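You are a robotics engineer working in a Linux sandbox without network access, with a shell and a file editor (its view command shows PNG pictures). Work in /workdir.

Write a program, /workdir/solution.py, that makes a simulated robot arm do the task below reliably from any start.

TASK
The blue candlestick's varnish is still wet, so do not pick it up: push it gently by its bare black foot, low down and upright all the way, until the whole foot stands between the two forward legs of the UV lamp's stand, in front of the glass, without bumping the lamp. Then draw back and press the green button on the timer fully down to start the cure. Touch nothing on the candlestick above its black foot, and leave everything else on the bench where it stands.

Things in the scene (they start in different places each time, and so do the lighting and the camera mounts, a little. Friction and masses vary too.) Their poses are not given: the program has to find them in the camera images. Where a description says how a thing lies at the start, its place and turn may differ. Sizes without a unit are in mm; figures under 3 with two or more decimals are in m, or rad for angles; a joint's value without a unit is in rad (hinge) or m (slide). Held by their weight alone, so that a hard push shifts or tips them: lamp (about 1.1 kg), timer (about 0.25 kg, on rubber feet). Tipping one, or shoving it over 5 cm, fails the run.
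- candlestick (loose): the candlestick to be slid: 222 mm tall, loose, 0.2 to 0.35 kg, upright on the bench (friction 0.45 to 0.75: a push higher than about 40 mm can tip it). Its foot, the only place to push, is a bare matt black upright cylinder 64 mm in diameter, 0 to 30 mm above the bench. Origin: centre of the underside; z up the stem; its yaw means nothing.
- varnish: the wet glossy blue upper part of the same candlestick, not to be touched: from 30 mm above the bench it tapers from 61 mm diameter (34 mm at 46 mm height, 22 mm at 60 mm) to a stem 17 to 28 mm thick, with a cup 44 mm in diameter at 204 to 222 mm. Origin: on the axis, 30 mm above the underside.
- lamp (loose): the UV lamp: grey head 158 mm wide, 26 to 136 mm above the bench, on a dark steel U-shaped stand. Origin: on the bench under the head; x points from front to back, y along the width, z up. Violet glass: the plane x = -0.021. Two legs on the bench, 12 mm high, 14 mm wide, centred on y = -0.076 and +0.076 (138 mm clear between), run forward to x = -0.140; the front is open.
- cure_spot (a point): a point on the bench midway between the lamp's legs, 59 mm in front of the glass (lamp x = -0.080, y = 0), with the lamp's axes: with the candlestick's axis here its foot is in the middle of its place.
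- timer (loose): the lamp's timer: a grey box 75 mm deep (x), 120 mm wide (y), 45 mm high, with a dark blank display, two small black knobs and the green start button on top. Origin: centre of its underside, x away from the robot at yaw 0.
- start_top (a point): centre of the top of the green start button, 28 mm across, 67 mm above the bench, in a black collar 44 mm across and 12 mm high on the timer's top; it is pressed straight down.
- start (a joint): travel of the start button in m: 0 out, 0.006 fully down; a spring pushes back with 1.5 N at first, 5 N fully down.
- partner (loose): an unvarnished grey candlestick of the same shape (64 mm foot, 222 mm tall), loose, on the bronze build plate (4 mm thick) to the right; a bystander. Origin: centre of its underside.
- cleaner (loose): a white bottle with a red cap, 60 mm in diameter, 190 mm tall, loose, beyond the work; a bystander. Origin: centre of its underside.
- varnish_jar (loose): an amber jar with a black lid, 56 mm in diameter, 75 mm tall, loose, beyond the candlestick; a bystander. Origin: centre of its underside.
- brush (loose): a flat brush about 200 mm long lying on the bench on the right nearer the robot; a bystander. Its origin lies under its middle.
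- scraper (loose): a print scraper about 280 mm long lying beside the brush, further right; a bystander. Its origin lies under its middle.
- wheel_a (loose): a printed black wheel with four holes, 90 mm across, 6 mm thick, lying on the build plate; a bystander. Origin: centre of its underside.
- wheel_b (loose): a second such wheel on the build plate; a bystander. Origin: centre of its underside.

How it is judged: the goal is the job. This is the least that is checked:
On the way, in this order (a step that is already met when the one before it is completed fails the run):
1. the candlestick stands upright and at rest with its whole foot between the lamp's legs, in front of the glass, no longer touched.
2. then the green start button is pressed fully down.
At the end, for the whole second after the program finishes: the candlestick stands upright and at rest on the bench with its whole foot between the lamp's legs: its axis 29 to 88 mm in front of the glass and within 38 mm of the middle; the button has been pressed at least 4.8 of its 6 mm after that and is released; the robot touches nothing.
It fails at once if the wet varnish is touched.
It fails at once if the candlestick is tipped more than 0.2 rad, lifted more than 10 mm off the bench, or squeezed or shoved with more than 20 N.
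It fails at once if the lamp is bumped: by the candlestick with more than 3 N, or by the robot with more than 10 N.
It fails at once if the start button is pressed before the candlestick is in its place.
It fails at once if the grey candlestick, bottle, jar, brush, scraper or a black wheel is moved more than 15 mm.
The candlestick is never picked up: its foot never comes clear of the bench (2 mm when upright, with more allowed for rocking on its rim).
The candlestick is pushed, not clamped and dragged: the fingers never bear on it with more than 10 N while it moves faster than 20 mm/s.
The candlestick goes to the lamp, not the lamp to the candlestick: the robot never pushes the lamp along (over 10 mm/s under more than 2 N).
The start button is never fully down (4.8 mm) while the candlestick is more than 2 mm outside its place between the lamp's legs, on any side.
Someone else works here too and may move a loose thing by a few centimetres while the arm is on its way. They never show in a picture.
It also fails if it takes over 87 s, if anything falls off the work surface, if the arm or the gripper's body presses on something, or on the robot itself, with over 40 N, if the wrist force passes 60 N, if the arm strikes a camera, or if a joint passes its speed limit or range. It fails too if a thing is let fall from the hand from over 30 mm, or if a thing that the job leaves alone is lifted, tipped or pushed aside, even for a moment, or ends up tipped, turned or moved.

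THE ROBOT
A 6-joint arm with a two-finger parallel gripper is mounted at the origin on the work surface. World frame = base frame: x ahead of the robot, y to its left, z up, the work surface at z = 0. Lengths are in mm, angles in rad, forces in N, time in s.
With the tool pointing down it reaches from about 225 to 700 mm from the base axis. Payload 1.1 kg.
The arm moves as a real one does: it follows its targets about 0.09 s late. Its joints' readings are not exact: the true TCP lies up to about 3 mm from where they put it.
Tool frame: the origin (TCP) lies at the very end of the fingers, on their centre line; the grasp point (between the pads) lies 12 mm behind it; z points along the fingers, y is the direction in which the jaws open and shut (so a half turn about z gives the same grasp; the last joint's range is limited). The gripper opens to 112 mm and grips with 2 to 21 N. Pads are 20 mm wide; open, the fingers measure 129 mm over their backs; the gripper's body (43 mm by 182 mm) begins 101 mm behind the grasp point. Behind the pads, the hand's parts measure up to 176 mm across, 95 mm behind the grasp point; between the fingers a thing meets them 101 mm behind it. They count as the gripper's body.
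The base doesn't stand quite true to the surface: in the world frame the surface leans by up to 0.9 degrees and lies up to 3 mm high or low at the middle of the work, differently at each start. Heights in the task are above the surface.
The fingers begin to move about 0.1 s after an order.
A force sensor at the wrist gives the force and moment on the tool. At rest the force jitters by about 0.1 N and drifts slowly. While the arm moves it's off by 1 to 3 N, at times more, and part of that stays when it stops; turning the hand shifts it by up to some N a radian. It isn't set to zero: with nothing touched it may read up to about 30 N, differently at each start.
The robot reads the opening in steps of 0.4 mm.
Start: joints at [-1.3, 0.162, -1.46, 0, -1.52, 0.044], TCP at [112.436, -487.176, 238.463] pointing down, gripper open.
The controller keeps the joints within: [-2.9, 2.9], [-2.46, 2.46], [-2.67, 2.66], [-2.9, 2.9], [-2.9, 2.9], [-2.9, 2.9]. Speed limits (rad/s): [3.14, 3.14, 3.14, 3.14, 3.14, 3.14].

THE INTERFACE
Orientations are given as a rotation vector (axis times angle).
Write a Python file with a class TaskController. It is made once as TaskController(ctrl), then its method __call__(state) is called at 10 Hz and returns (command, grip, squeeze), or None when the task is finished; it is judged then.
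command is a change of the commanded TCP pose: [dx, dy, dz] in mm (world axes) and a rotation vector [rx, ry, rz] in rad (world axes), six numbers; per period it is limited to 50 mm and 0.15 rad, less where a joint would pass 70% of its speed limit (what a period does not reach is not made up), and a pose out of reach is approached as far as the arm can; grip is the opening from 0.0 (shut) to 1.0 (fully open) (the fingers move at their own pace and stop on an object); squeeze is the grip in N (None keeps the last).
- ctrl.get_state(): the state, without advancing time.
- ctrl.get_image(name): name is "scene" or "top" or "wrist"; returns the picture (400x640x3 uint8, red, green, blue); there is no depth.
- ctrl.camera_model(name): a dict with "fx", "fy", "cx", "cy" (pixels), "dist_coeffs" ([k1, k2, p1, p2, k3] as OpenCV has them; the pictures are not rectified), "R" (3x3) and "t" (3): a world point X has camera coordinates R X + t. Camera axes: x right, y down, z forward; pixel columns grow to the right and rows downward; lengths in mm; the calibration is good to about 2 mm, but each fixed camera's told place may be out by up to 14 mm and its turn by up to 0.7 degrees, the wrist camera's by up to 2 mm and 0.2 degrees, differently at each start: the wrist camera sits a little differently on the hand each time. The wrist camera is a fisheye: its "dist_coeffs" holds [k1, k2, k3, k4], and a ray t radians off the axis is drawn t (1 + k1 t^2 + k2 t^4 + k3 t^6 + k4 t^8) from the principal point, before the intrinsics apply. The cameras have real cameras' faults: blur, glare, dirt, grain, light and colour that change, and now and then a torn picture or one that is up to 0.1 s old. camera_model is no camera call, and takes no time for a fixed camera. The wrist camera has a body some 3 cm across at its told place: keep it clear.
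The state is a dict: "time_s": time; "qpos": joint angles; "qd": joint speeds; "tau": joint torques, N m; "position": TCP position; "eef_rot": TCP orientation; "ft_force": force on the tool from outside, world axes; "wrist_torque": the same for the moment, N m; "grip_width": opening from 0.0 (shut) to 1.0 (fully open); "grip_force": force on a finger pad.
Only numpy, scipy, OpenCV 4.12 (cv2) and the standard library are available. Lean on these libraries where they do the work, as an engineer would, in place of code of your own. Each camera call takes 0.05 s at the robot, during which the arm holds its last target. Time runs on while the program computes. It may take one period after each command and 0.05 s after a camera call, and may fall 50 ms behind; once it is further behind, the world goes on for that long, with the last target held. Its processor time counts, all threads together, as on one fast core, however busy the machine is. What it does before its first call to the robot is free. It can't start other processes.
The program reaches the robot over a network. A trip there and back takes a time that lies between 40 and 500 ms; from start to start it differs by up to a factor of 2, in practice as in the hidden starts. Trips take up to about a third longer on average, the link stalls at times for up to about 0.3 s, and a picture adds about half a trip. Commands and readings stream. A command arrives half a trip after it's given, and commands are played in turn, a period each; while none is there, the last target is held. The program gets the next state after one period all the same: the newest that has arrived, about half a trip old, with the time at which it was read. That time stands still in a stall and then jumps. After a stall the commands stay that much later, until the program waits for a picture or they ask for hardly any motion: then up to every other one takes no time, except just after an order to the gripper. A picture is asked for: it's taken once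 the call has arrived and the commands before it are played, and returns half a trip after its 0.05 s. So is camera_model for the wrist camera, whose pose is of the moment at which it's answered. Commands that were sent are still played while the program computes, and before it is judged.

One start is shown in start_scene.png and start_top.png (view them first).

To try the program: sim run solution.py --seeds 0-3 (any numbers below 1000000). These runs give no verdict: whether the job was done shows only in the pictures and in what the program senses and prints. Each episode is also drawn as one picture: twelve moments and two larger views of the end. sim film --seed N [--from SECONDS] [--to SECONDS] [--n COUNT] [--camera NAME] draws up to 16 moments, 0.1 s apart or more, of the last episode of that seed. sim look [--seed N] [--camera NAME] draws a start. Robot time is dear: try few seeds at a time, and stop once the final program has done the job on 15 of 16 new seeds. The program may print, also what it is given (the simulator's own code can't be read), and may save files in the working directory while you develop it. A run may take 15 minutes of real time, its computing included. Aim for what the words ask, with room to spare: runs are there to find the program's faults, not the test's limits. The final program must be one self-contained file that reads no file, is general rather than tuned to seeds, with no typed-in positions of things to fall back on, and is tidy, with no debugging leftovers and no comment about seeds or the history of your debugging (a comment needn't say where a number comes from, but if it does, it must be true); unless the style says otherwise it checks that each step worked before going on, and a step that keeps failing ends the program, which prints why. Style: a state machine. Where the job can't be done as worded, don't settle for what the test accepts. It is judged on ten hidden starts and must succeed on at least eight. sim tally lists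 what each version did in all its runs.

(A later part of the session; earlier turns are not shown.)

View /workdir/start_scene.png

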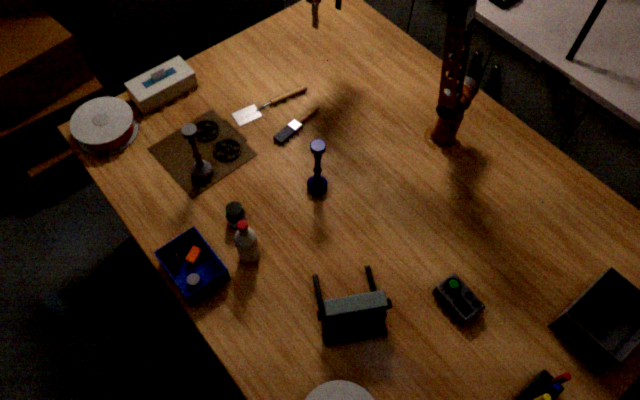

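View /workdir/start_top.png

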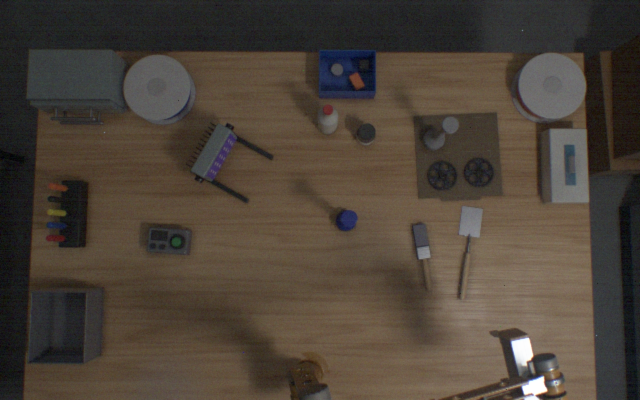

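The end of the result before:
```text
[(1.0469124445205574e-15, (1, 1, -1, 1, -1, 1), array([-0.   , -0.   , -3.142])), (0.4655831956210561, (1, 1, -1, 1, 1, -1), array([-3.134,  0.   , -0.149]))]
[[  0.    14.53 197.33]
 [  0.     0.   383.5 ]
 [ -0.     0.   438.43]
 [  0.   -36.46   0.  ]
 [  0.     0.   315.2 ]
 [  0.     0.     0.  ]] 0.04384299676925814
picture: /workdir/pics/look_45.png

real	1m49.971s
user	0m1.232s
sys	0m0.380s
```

```bash
cd /workdir; python3 -c "
import cv2,numpy as np
I=[cv2.imread(f'pics/look_{i}.png')[70:320,140:520] for i in range(10,46)]
for k,i in enumerate(I): 
    I[k]=np.ascontiguousarray(i); cv2.putText(I[k],str(k+6),(5,240),0,.7,(255,255,255),2)
for j in (0,1):
  cv2.imwrite(f'm{j}.png',np.vstack([np.hstack(I[i:i+3]) for i in range(18*j,18*j+18,3)]))"
```

View /workdir/m0.png

View /workdir/m1.png

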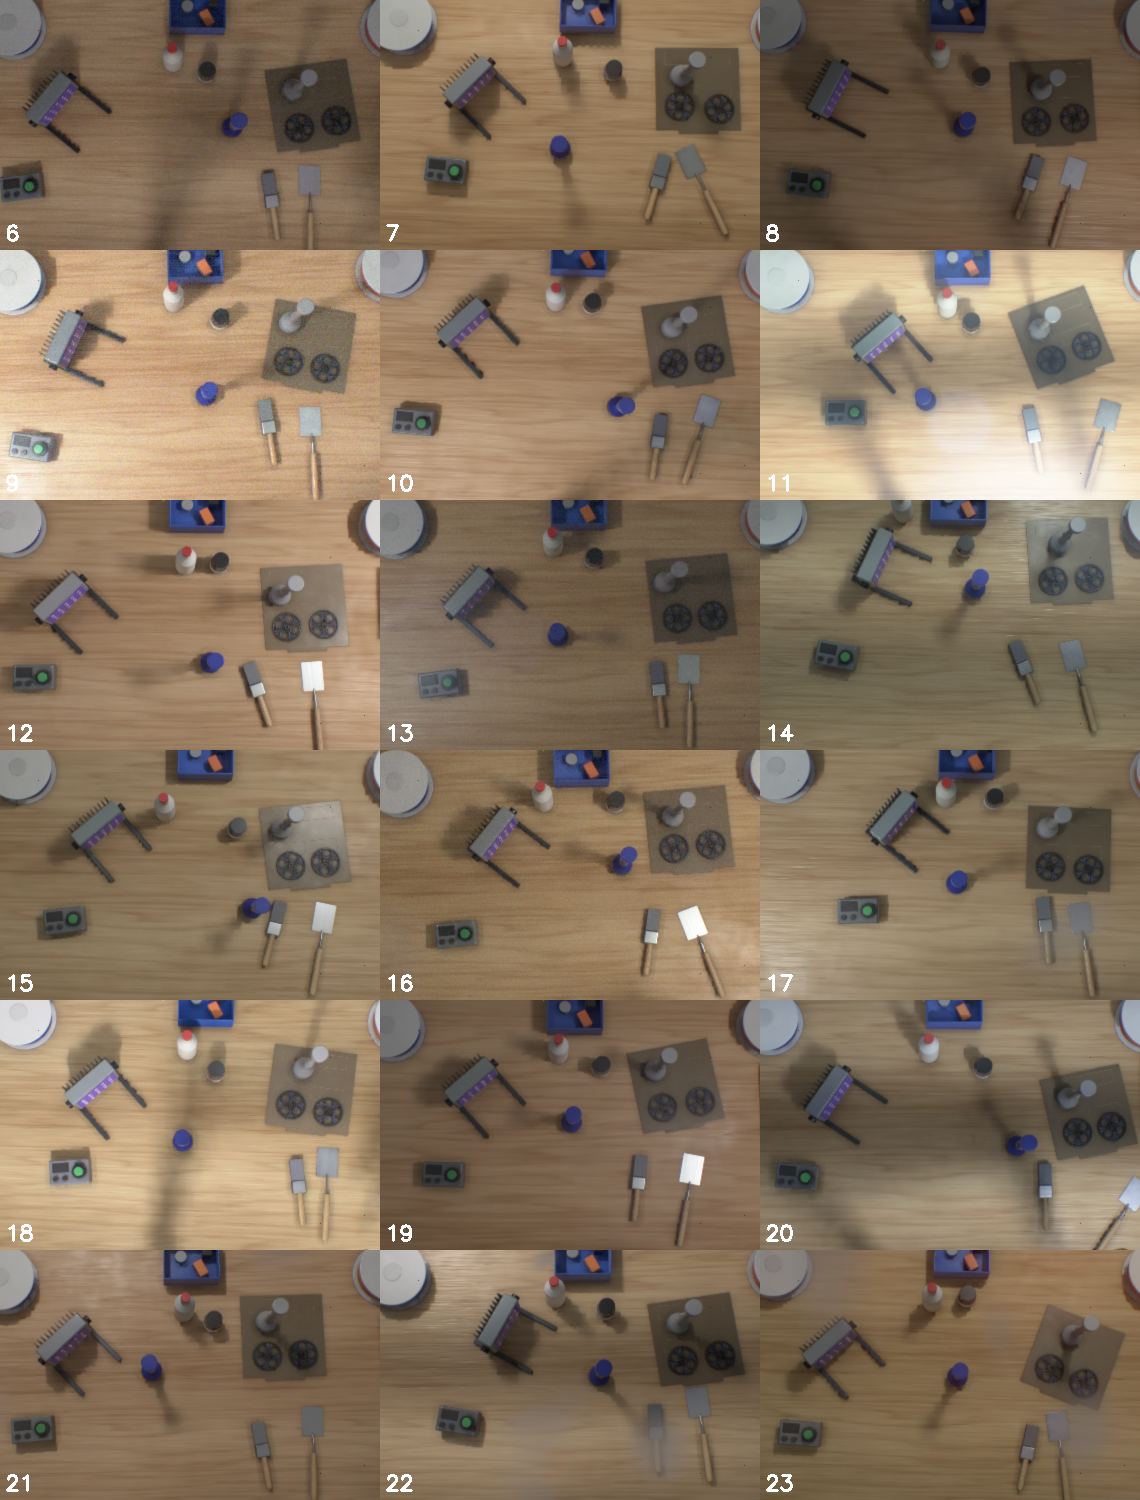

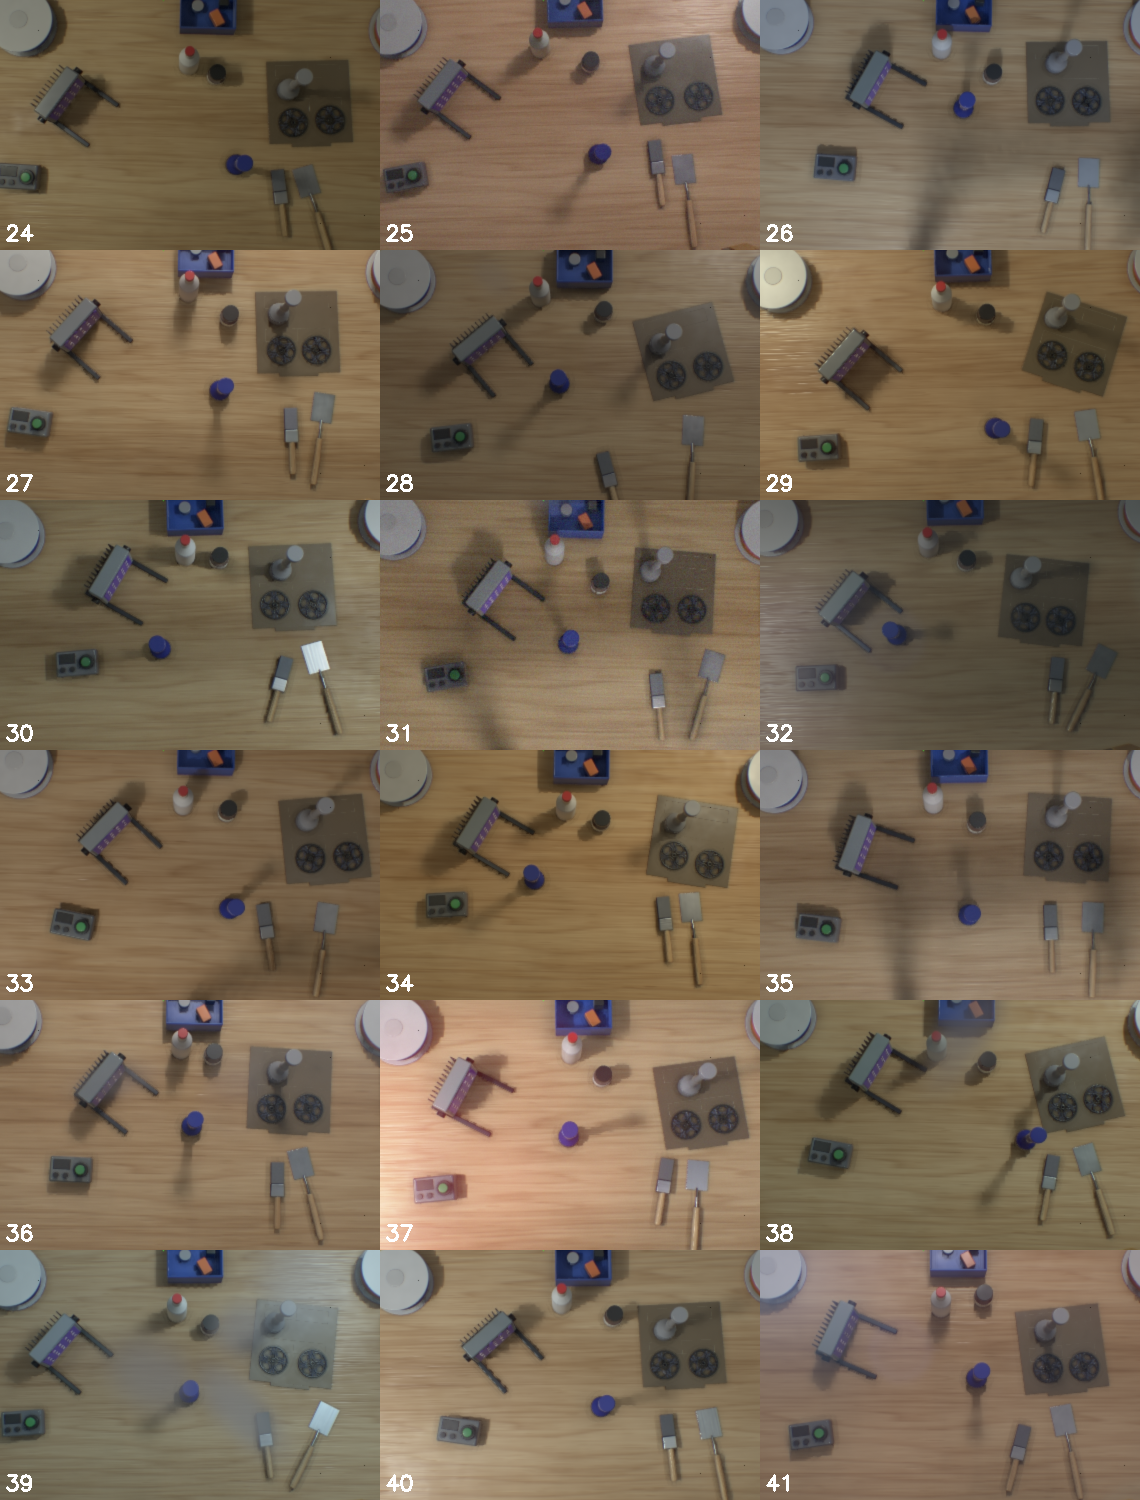

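```bash
cd /workdir; cat > dev/probe2.py <<'E'
import numpy as np, pickle, cv2, time, os
from scipy.spatial.transform import Rotation as Rot
def ori(h,t): return Rot.from_euler('ZYX',[h,-t,np.pi])
TOUCH=True
class TaskController:
    def __init__(s, ctrl):
        s.c=ctrl; s.log=[]; s.shots=[]; s.g=s.run(); s.grip=40/112
    def shot(s,n):
        im=s.c.get_image(n); m=s.c.camera_model(n); st=s.c.get_state()
        s.shots.append((n,im,m,st))
    def go(s,p,R,T,w=4):
        n=int(T*10); dp=np.array(p)-s.p; dr=(R*s.R.inv()).as_rotvec()
        u=np.linspace(0,1,n+1); u=u*u*(3-2*u); p0=s.p
        for d in np.diff(u):
            s.p=s.p+dp*d; yield np.r_[dp*d,dr*d]
        s.R=R
        for i in range(w): yield np.zeros(6)
    def run(s):
        st=s.st
        s.p=np.array(st['position']); s.R=Rot.from_rotvec(st['eef_rot'])
        yield from s.go([290,-30,370],ori(0,.49),3); s.shot('wrist')
        yield from s.go([400,-150,290],ori(1.2,.61),2); s.shot('wrist')
        if TOUCH:
            yield from s.go([240,300,300],ori(1.57,.61),2.5); s.shot('wrist')
            yield from s.go([240,300,25],ori(1.57,.61),2.5,8); s.shot('wrist')
            f0=s.st['ft_force']
            while s.st['ft_force'][2]-f0[2]<5 and s.p[2]>-8:
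                s.p=s.p+[0,0,-.5]; yield np.array([0,0,-.5,0,0,0])
            for i in range(6): yield np.zeros(6)
            s.shot('wrist')
            yield from s.go(s.p+[0,0,12],s.R,1)
            yield from s.go(s.p+[20,50,0],s.R,2.5)
        pickle.dump((s.log,s.shots),open('dev/d/p2_%d.pkl'%(time.time()*1000),'wb'))
    def __call__(s,st):
        s.st=st; s.log.append(dict(st,cmd=getattr(s,'p',np.zeros(3))))
        c=next(s.g,None)
        return None if c is None else (c,s.grip,None)
E
sim run dev/probe2.py --seeds 15-16; sed -i 's/TOUCH=True/TOUCH=False/' dev/probe2.py; for s in 11 32 37 38 8 14; do sim run dev/probe2.py --seeds $s | head -2; done; ls dev/d
```

```text
seed 15: ran (25.98 s)
  peaks (forces smoothed over 0.04 s; joint_speed as a share of its limit): {'wrist_N': 13.4, 'joint_speed': 0.49}
seed 16: ran (26.44 s)
  peaks (forces smoothed over 0.04 s; joint_speed as a share of its limit): {'wrist_N': 14.28, 'joint_speed': 0.49}
seed 15 drawn, picture: /workdir/pics/film_3_15.png
seed 16 drawn, picture: /workdir/pics/film_3_16.png
2 run
seed 11: ran (7.89 s)
  peaks (forces smoothed over 0.04 s; joint_speed as a share of its limit): {'wrist_N': 0.86, 'joint_speed': 0.49}
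seed 32: ran (7.87 s)
  peaks (forces smoothed over 0.04 s; joint_speed as a share of its limit): {'wrist_N': 1.34, 'joint_speed': 0.49}
seed 37: ran (8.14 s)
  peaks (forces smoothed over 0.04 s; joint_speed as a share of its limit): {'wrist_N': 0.84, 'joint_speed': 0.49}
seed 38: ran (8.13 s)
  peaks (forces smoothed over 0.04 s; joint_speed as a share of its limit): {'wrist_N': 0.78, 'joint_speed': 0.48}
seed 8: ran (8.23 s)
  peaks (forces smoothed over 0.04 s; joint_speed as a share of its limit): {'wrist_N': 2.09, 'joint_speed': 0.49}
seed 14: ran (7.88 s)
  peaks (forces smoothed over 0.04 s; joint_speed as a share of its limit): {'wrist_N': 1.13, 'joint_speed': 0.49}
p1.pkl
p2_1799220104306.pkl
p2_1799220106236.pkl
p2_1799220117373.pkl
p2_1799220127998.pkl
p2_1799220138543.pkl
p2_1799220149234.pkl
p2_1799220160400.pkl
p2_1799220170601.pkl
```

```bash
cd /workdir; cat > dev/a2.py <<'E'
import pickle,numpy as np,cv2,glob
np.set_printoptions(precision=2,suppress=True,linewidth=150)
D=[pickle.load(open(f,'rb')) for f in sorted(glob.glob('dev/d/p2_*'))]
for j in (0,1):
  cv2.imwrite(f'm{j}.png',np.vstack([np.hstack([d[1][k][1][...,::-1] for k in (0,1)]) for d in D[4*j:4*j+4]]))
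cv2.imwrite('m.png',cv2.resize(D[0][1][4][1][170:330,180:400,::-1],None,fx=5,fy=5,interpolation=cv2.INTER_CUBIC))
log=D[0][0]
for s in log[120:]: print('%.2f'%s['time_s'],s['cmd'],s['position'],s['ft_force']-log[120]['ft_force'])
for d in D: print(d[1][0][3]['qpos'], d[1][0][3]['time_s'])
E
python3 dev/a2.py
```

View /workdir/m0.png

View /workdir/m1.png

View /workdir/m.png

```text
13.24 [240. 300.  25.] [239.16 296.43  29.66] [0. 0. 0.]
13.78 [240.  300.   24.5] [238.3  296.96  29.54] [-0.28 -0.09  0.2 ]
13.88 [240. 300.  24.] [238.1  296.97  29.44] [-0.22  0.01 -0.13]
13.98 [240.  300.   23.5] [237.85 296.99  29.11] [-0.35  0.21 -0.11]
14.08 [240. 300.  23.] [237.86 297.03  28.64] [-0.36  0.21  0.11]
14.18 [240.  300.   22.5] [238.01 297.    28.17] [-0.33 -0.04 -0.35]
14.28 [240. 300.  22.] [238.25 296.86  27.69] [-0.31 -0.03  0.09]
14.38 [240.  300.   21.5] [238.48 296.72  27.2 ] [-0.28  0.15 -0.01]
14.48 [240. 300.  21.] [238.66 296.6   26.72] [-0.27  0.22  0.28]
14.58 [240.  300.   20.5] [238.78 296.52  26.21] [-0.22  0.4   0.19]
14.68 [240. 300.  20.] [238.84 296.47  25.73] [-0.3   0.2   0.37]
14.78 [240.  300.   19.5] [238.87 296.45  25.29] [-0.35 -0.01  0.19]
14.88 [240. 300.  19.] [238.89 296.45  24.77] [-0.38 -0.08  0.36]
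14.98 [240.  300.   18.5] [238.88 296.45  24.26] [-0.14  0.02  0.14]
15.08 [240. 300.  18.] [238.88 296.46  23.77] [ 0.1  -0.06  0.26]
15.18 [240.  300.   17.5] [238.86 296.47  23.26] [-0.19  0.33  0.04]
15.28 [240. 300.  17.] [238.86 296.47  22.76] [-0.15  0.13  0.2 ]
15.38 [240.  300.   16.5] [238.86 296.48  22.26] [-0.26  0.28  0.12]
15.48 [240. 300.  16.] [238.86 296.47  21.76] [-0.3  -0.14  0.46]
15.58 [240.  300.   15.5] [238.86 296.47  21.26] [-0.45 -0.24  0.29]
15.68 [240. 300.  15.] [238.86 296.48  20.76] [-0.07 -0.13  0.17]
15.78 [240.  300.   14.5] [238.86 296.48  20.26] [-0.28  0.08  0.08]
15.88 [240. 300.  14.] [238.86 296.48  19.76] [-0.12  0.07  0.07]
15.98 [240.  300.   13.5] [238.85 296.47  19.26] [-0.13 -0.07  0.23]
16.08 [240. 300.  13.] [238.86 296.48  18.76] [-0.36  0.47  0.19]
16.18 [240.  300.   12.5] [238.86 296.48  18.26] [-0.17  0.27  0.17]
16.28 [240. 300.  12.] [238.86 296.48  17.77] [-0.32  0.19 -0.03]
16.38 [240.  300.   11.5] [238.87 296.48  17.27] [-0.25  0.21  0.26]
16.48 [240. 300.  11.] [238.86 296.48  16.76] [-0.58  0.07  0.05]
16.58 [240.  300.   10.5] [238.86 296.48  16.26] [-0.59  0.02  0.3 ]
16.68 [240. 300.  10.] [238.86 296.48  15.76] [-0.51 -0.03  0.45]
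16.78 [240.  300.    9.5] [238.86 296.48  15.26] [-0.41  0.04  0.38]
16.88 [240. 300.   9.] [238.86 296.48  14.76] [-0.05 -0.26 -0.05]
16.98 [240.  300.    8.5] [238.86 296.47  14.26] [-0.07 -0.38  0.41]
17.08 [240. 300.   8.] [238.86 296.48  13.76] [-0.2  -0.04  0.22]
17.18 [240.  300.    7.5] [238.86 296.47  13.26] [-0.04  0.07 -0.15]
17.28 [240. 300.   7.] [238.86 296.48  12.76] [-0.24  0.22 -0.21]
17.38 [240.  300.    6.5] [238.86 296.47  12.26] [-0.33 -0.23 -0.03]
17.48 [240. 300.   6.] [238.86 296.48  11.77] [-0.57 -0.23  0.07]
17.58 [240.  300.    5.5] [238.86 296.47  11.26] [-0.1  -0.2   0.11]
17.68 [240. 300.   5.] [238.86 296.47  10.76] [-0.29  0.07  0.11]
17.78 [240.  300.    4.5] [238.86 296.48  10.26] [-0.3  -0.32  0.17]
17.88 [240. 300.   4.] [238.86 296.47   9.8 ] [-0.42  0.32  0.34]
17.98 [240.  300.    3.5] [238.86 296.48   9.26] [-0.2   0.48  0.22]
18.08 [240. 300.   3.] [238.86 296.47   8.76] [-0.4   0.25  0.66]
18.18 [240.  300.    2.5] [238.86 296.48   8.27] [-0.44 -0.07  0.22]
18.28 [240. 300.   2.] [238.87 296.48   7.76] [-0.33  0.14  0.48]
18.38 [240.  300.    1.5] [238.86 296.47   7.26] [-0.17  0.01  0.17]
18.48 [240. 300.   1.] [238.86 296.47   6.77] [-0.08  0.12  0.69]
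18.58 [240.  300.    0.5] [238.86 296.48   6.26] [-0.22  0.1   0.09]
18.68 [240. 300.   0.] [238.86 296.48   5.76] [-0.03  0.41  0.43]
18.78 [240.  300.   -0.5] [238.86 296.48   5.26] [-0.54  0.22  0.34]
18.88 [240. 300.  -1.] [238.86 296.49   4.78] [-0.58  0.09  0.54]
18.98 [240.  300.   -1.5] [238.93 296.58   4.59] [-1.25 -1.02  2.72]
19.08 [240. 300.  -2.] [238.92 296.56   4.56] [-1.08 -0.52  3.56]
19.18 [240.  300.   -2.5] [238.96 296.58   4.44] [-1.59 -1.54  6.36]
19.28 [240.  300.   -2.5] [238.99 296.63   4.34] [-2.97 -2.95  8.84]
19.38 [240.  300.   -2.5] [239.02 296.68   4.26] [-3.69 -4.36 11.41]
19.48 [240.  300.   -2.5] [239.01 296.7    4.24] [-3.87 -4.85 11.99]
19.58 [240.  300.   -2.5] [239.01 296.7    4.24] [-4.02 -4.8  12.06]
19.68 [240.  300.   -2.5] [239.01 296.7    4.24] [-3.97 -4.84 12.34]
19.78 [240.  300.   -2.5] [239.01 296.7    4.24] [-3.89 -4.93 12.19]
20.32 [240.   300.    -2.16] [239.02 296.7    4.24] [-3.78 -4.73 12.18]
20.43 [240.   300.    -1.25] [239.01 296.7    4.24] [-4.06 -4.74 12.15]
20.52 [240.   300.     0.09] [239.02 296.7    4.24] [-3.86 -4.78 12.18]
20.62 [240.   300.     1.72] [239.02 296.64   4.29] [-3.38 -2.98 10.33]
20.73 [240.  300.    3.5] [238.94 296.55   4.48] [-0.93 -0.51  5.07]
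20.82 [240.   300.     5.28] [238.93 296.35   4.74] [-0.33  0.65  1.31]
20.93 [240.   300.     6.91] [239.1  295.44   5.67] [-0.54 -0.18  0.29]
21.02 [240.   300.     8.25] [238.42 295.31   7.36] [-0.58  0.28 -0.13]
21.12 [240.   300.     9.16] [237.69 295.39   9.05] [-0.4  -0.07 -0.21]
21.23 [240.  300.    9.5] [236.99 295.64  10.55] [-0.03  0.27 -0.46]
21.32 [240.  300.    9.5] [237.53 295.96  12.2 ] [-0.19 -0.53  0.5 ]
21.43 [240.  300.    9.5] [238.08 296.22  13.28] [-0.07  0.07  0.11]
21.52 [240.  300.    9.5] [238.38 296.37  13.72] [-0.32  0.02  0.36]
21.62 [240.  300.    9.5] [238.51 296.46  13.87] [-0.04 -0.12  0.28]
21.73 [240.09 300.23   9.5 ] [238.6  296.52  13.95] [0.1  0.22 0.18]
21.82 [240.36 300.91   9.5 ] [238.66 296.55  14.01] [-0.06 -0.07  0.26]
21.93 [240.79 301.99   9.5 ] [238.83 296.64  14.14] [-0.26  0.2   0.13]
22.02 [241.37 303.43   9.5 ] [239.16 297.12  14.54] [-0.67 -0.03  0.25]
22.12 [242.08 305.2    9.5 ] [239.88 298.01  14.87] [-0.41 -0.24  0.09]
22.23 [242.9  307.26   9.5 ] [240.36 299.3   14.74] [-0.44 -0.27  0.13]
22.32 [243.83 309.56   9.5 ] [240.9  300.95  14.52] [0.25 0.01 0.21]
22.43 [244.83 312.08   9.5 ] [241.57 302.89  14.32] [ 0.04 -0.32  0.24]
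22.52 [245.91 314.77   9.5 ] [242.38 305.1   14.19] [-0.1  -0.31  0.62]
22.62 [247.04 317.6    9.5 ] [243.31 307.54  14.11] [-0.32 -0.13  0.32]
22.73 [248.21 320.52   9.5 ] [244.33 310.16  14.07] [-0.56  0.42 -0.28]
22.82 [249.4 323.5   9.5] [245.43 312.93  14.05] [-0.02  0.31  0.41]
22.93 [250.6 326.5   9.5] [246.58 315.82  14.05] [-0.23 -0.13  0.57]
23.02 [251.79 329.48   9.5 ] [247.77 318.78  14.05] [-0.5   0.56  0.21]
23.12 [252.96 332.4    9.5 ] [248.96 321.76  14.05] [-0.36  0.14  0.24]
23.23 [254.09 335.23   9.5 ] [250.15 324.74  14.05] [-0.2   0.16 -0.03]
23.32 [255.17 337.92   9.5 ] [251.34 327.69  14.06] [-0.81  0.53 -0.12]
23.43 [256.17 340.44   9.5 ] [252.48 330.55  14.05] [-0.62  0.12 -0.2 ]
23.52 [257.1  342.74   9.5 ] [253.58 333.3   14.06] [-0.26  0.25  0.06]
23.62 [257.92 344.8    9.5 ] [254.61 335.88  14.06] [-0.56 -0.29  0.32]
23.73 [258.63 346.57   9.5 ] [255.57 338.27  14.06] [ 0.12 -0.18  0.4 ]
23.82 [259.21 348.01   9.5 ] [256.43 340.42  14.06] [-0.15  0.2   0.09]
23.93 [259.64 349.09   9.5 ] [257.18 342.31  14.06] [-0.15  0.01  0.13]
24.02 [259.91 349.77   9.5 ] [257.81 343.88  14.06] [-0.48  0.05  0.15]
24.12 [260.  350.    9.5] [258.3  345.1   14.05] [-0.14  0.2   0.08]
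24.23 [260.  350.    9.5] [258.64 345.94  14.06] [-0.5   0.21  0.23]
24.32 [260.  350.    9.5] [258.8  346.36  14.06] [-0.44  0.23  0.32]
24.42 [260.  350.    9.5] [258.84 346.45  14.05] [-0.7   0.37  0.02]
24.52 [260.  350.    9.5] [258.84 346.46  14.05] [-0.38  0.25  0.41]
[-0.08 -0.76 -1.92  0.04 -1.48 -0.07] 3.7667
[-0.06 -0.75 -1.91  0.03 -1.48 -0.06] 3.85
[-0.06 -0.75 -1.91  0.03 -1.49 -0.06] 3.725
[-0.06 -0.75 -1.91  0.03 -1.49 -0.06] 3.7417
[-0.06 -0.75 -1.91  0.03 -1.48 -0.06] 3.825
[-0.06 -0.75 -1.91  0.03 -1.49 -0.06] 3.8333
[-0.06 -0.75 -1.91  0.03 -1.48 -0.06] 3.8833
[-0.06 -0.75 -1.91  0.03 -1.49 -0.06] 3.7333
```

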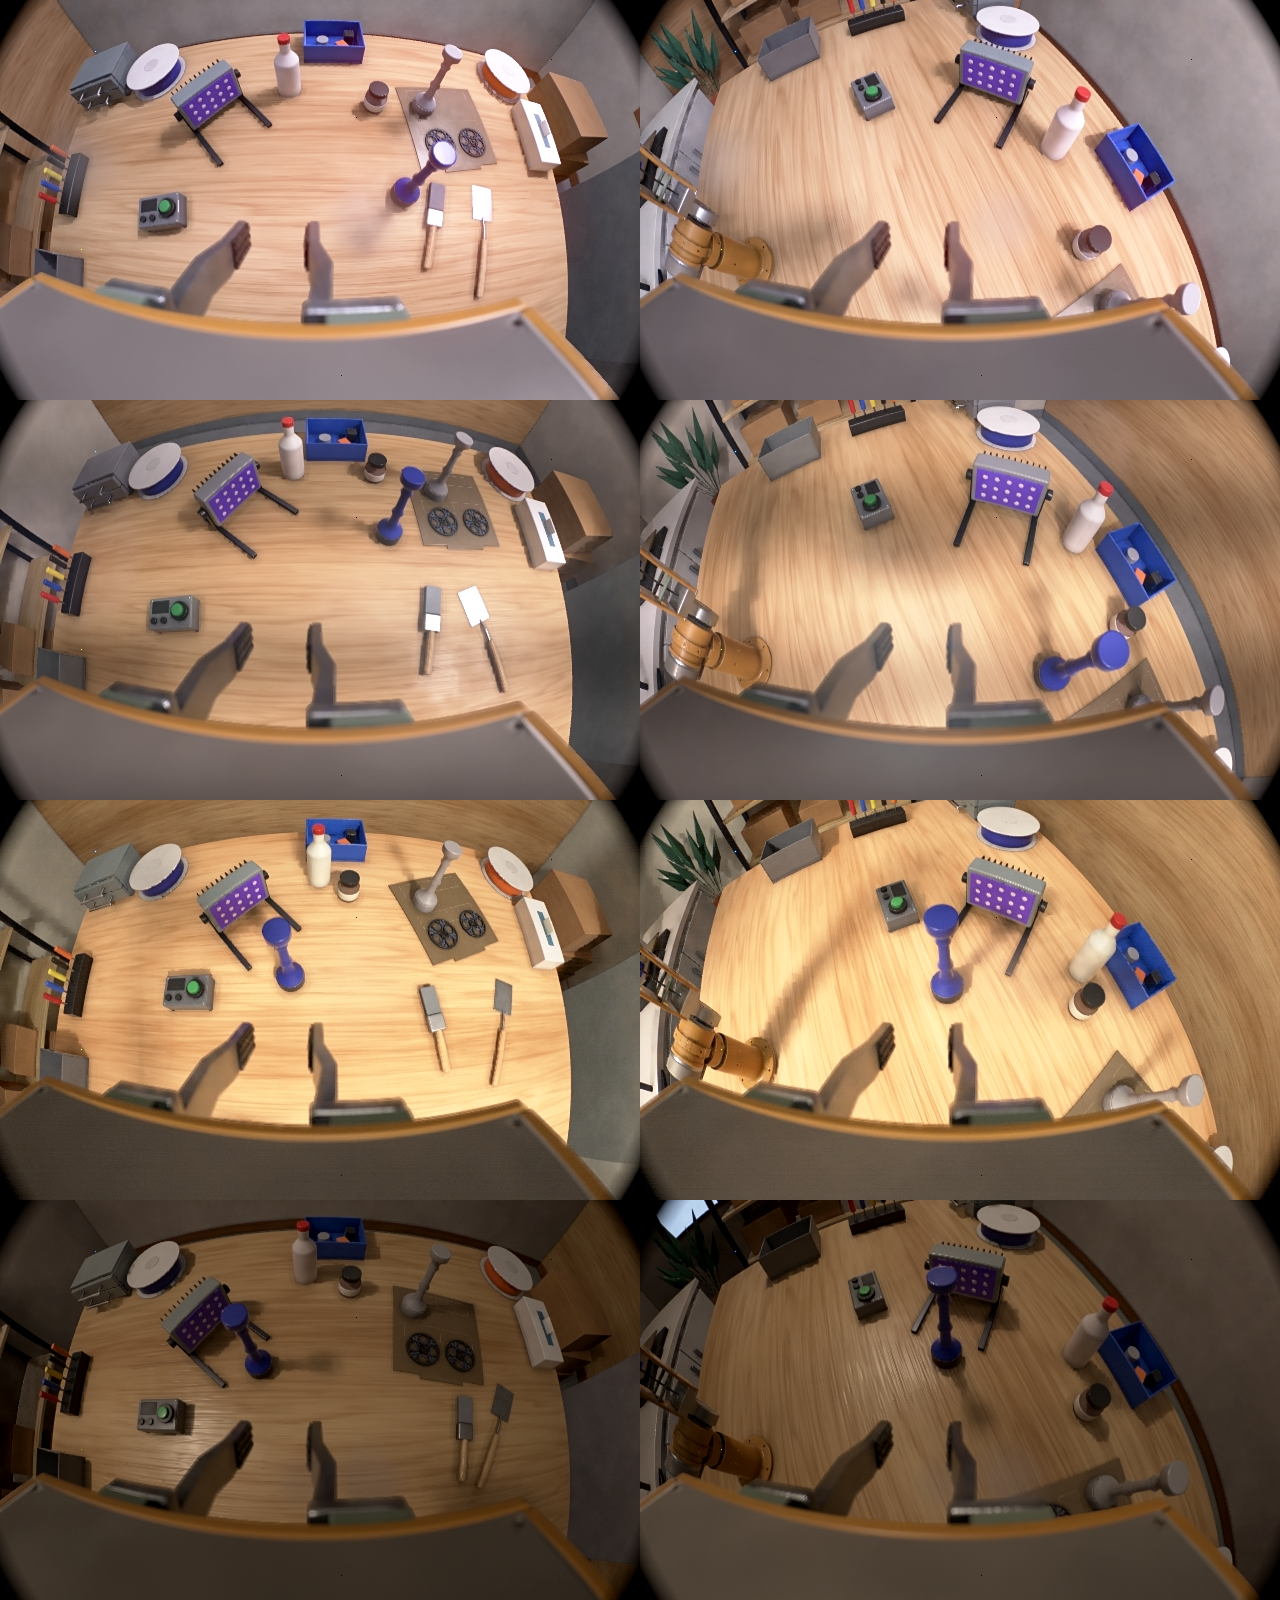

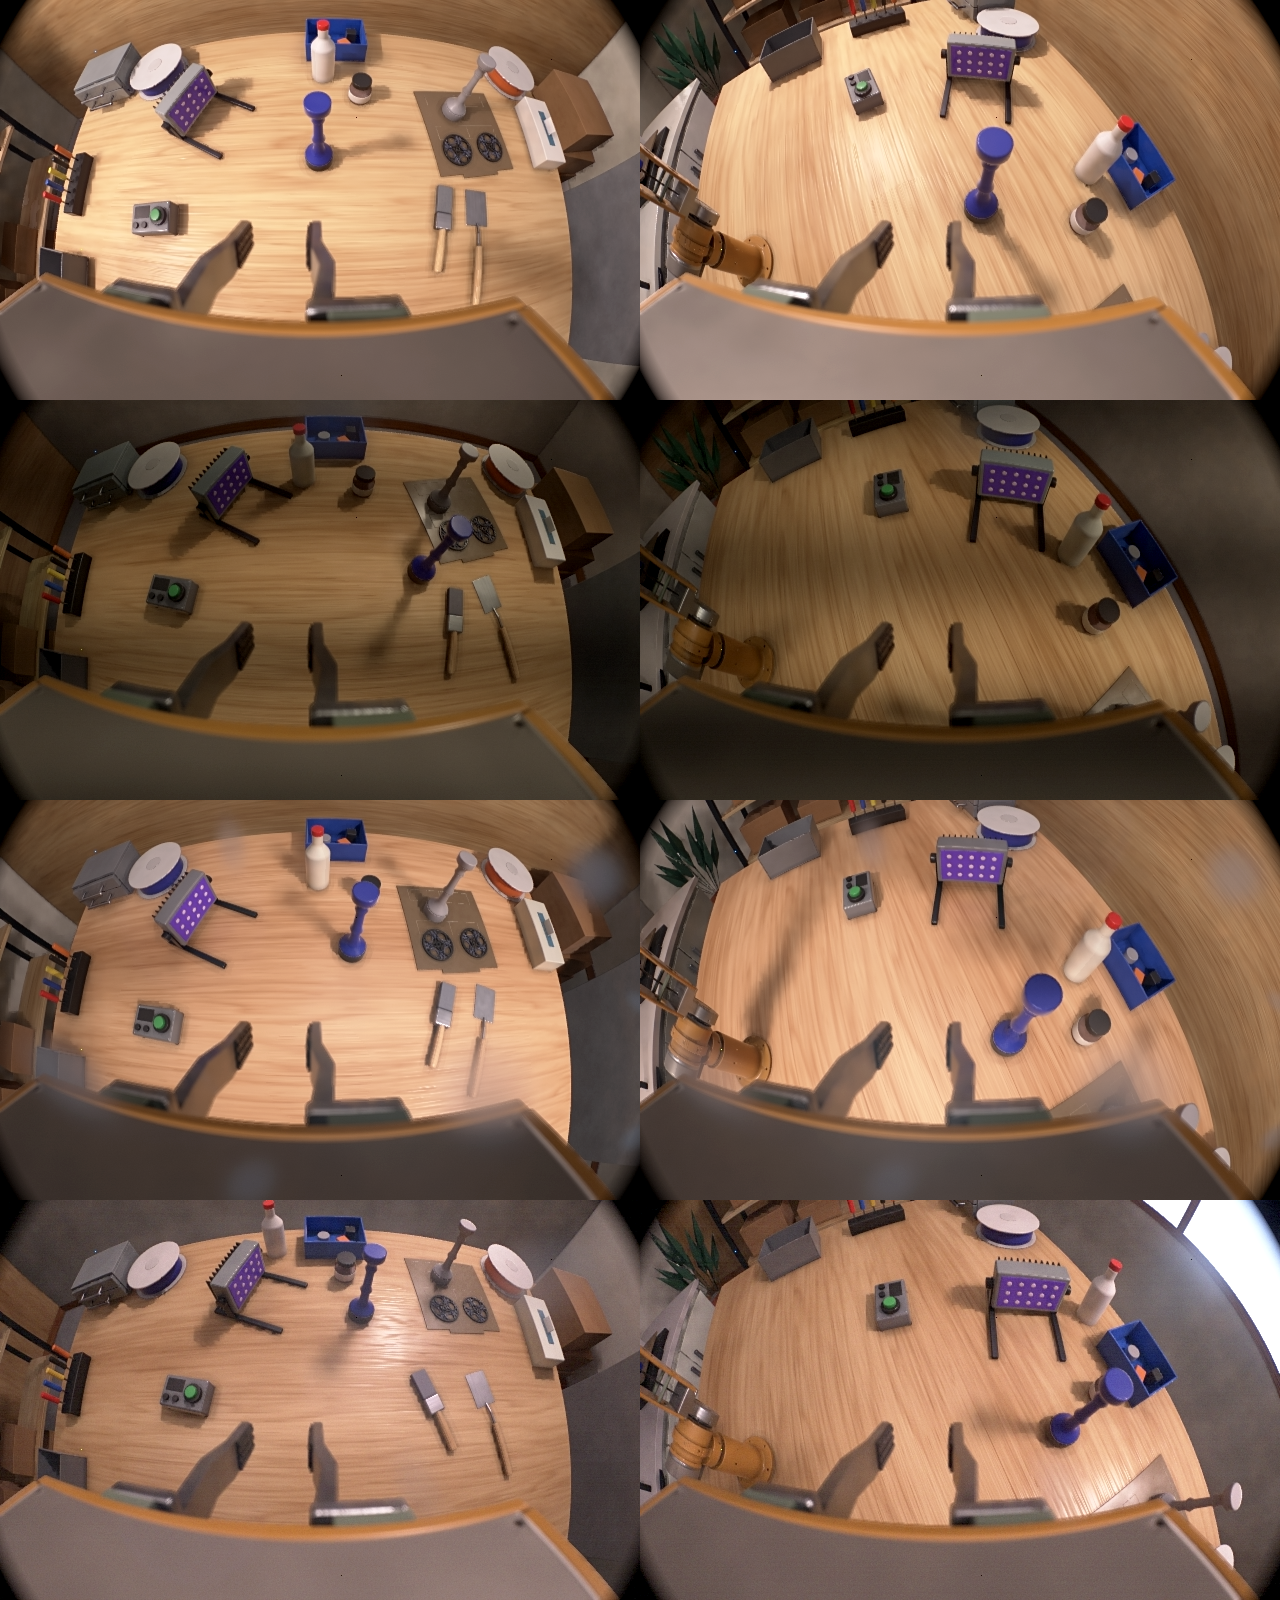

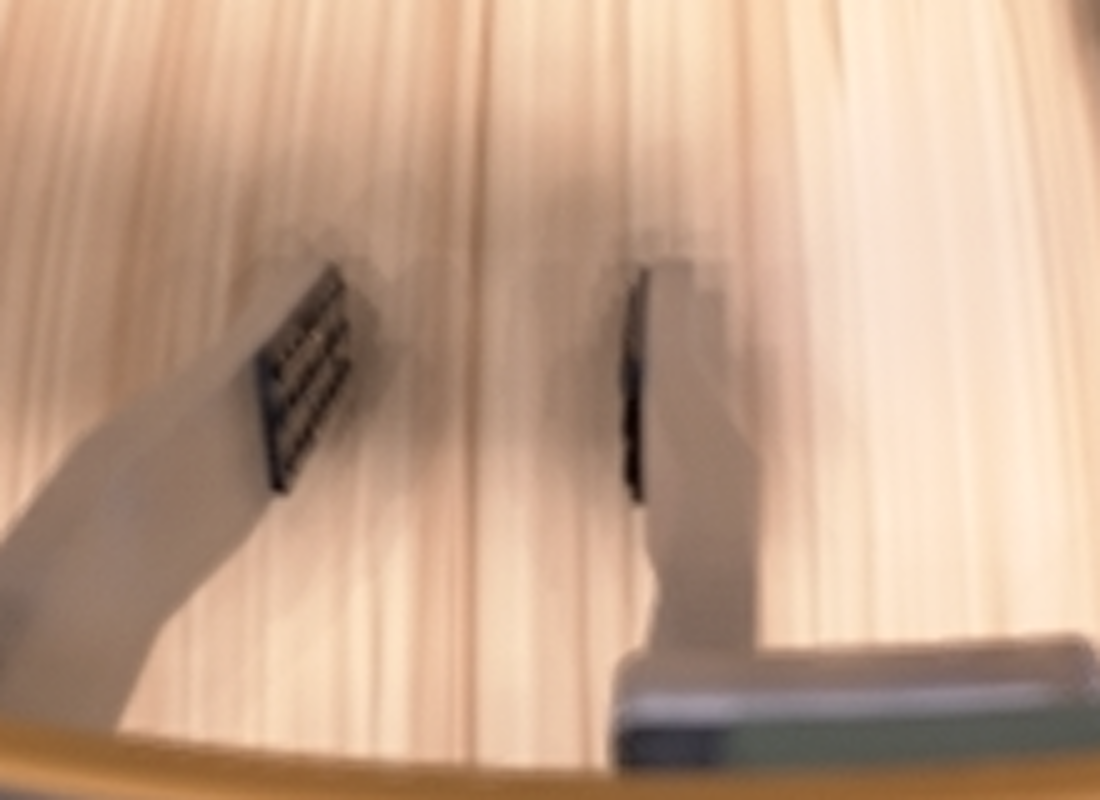

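```bash
cd /workdir; cat > dev/a3.py <<'E'
import pickle,numpy as np,cv2,glob
from scipy.spatial.transform import Rotation as Rot
np.set_printoptions(precision=2,suppress=True,linewidth=150)
D=[pickle.load(open(f,'rb')) for f in sorted(glob.glob('dev/d/p2_*'))]
_,im,m,st=D[0][1][4]
K=np.array([[m['fx'],0,m['cx']],[0,m['fy'],m['cy']],[0,0,1]])
R=Rot.from_rotvec(st['eef_rot']).as_matrix();C=R.T@(-m['R'].T@m['t']-st['position'])
print(st['grip_width']*112)
for p in [(333,262),(350,365),(260,355),(283,492)]:
    q=np.array(p)/5-.4+[180,170]; r=np.r_[cv2.fisheye.undistortPoints(q.reshape(1,1,2),K,m['dist_coeffs']).ravel(),1]
    r=R.T@m['R'].T@r; print(C+r*(-20-C[1])/r[1])
rows=[]
for d in D:
    im=cv2.GaussianBlur(d[1][0][1].astype(np.float32),(0,0),.7)
    L=np.log(im+6); w=np.median(L[90:220,130:480].reshape(-1,3),0); print(np.exp(w)); L=L-w
    u=L[...,2]-L[...,0]; v=L[...,1]-(L[...,0]+L[...,2])/2
    f=lambda a,lo,hi:cv2.applyColorMap(np.uint8(np.clip((a-lo)/(hi-lo),0,1)*255),cv2.COLORMAP_TURBO)[0:260,120:540]
    rows.append(np.hstack([f(u,-.3,1.2),f(v,-.8,.8),f(L[...,0],-2.2,.3)]))
cv2.imwrite('m0.png',np.vstack(rows[:4]));cv2.imwrite('m1.png',np.vstack(rows[4:]))
cv2.imwrite('m.png',np.hstack([cv2.resize(D[i][1][1][1][y:y+200,x:x+150,::-1],None,fx=4,fy=4,interpolation=cv2.INTER_CUBIC) for i,x,y in((2,270,40),(4,275,30))]))
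E
python3 dev/a3.py
```

View /workdir/m0.png

View /workdir/m1.png

View /workdir/m.png

```text
39.998853046594974
[ 12.84 -20.   -16.85]
[ -3.  -20.  -12.8]
[ 12.85 -20.   -48.4 ]
[ -4.56 -20.   -46.38]
[221.13 173.31 148.85]
[203.66 158.4  123.3 ]
[241.   189.56 138.68]
[116.7   86.08  57.  ]
[238.15 188.74 142.29]
[120.67  89.42  57.6 ]
[205.17 150.01 117.77]
[200.81 149.29 119.72]
```

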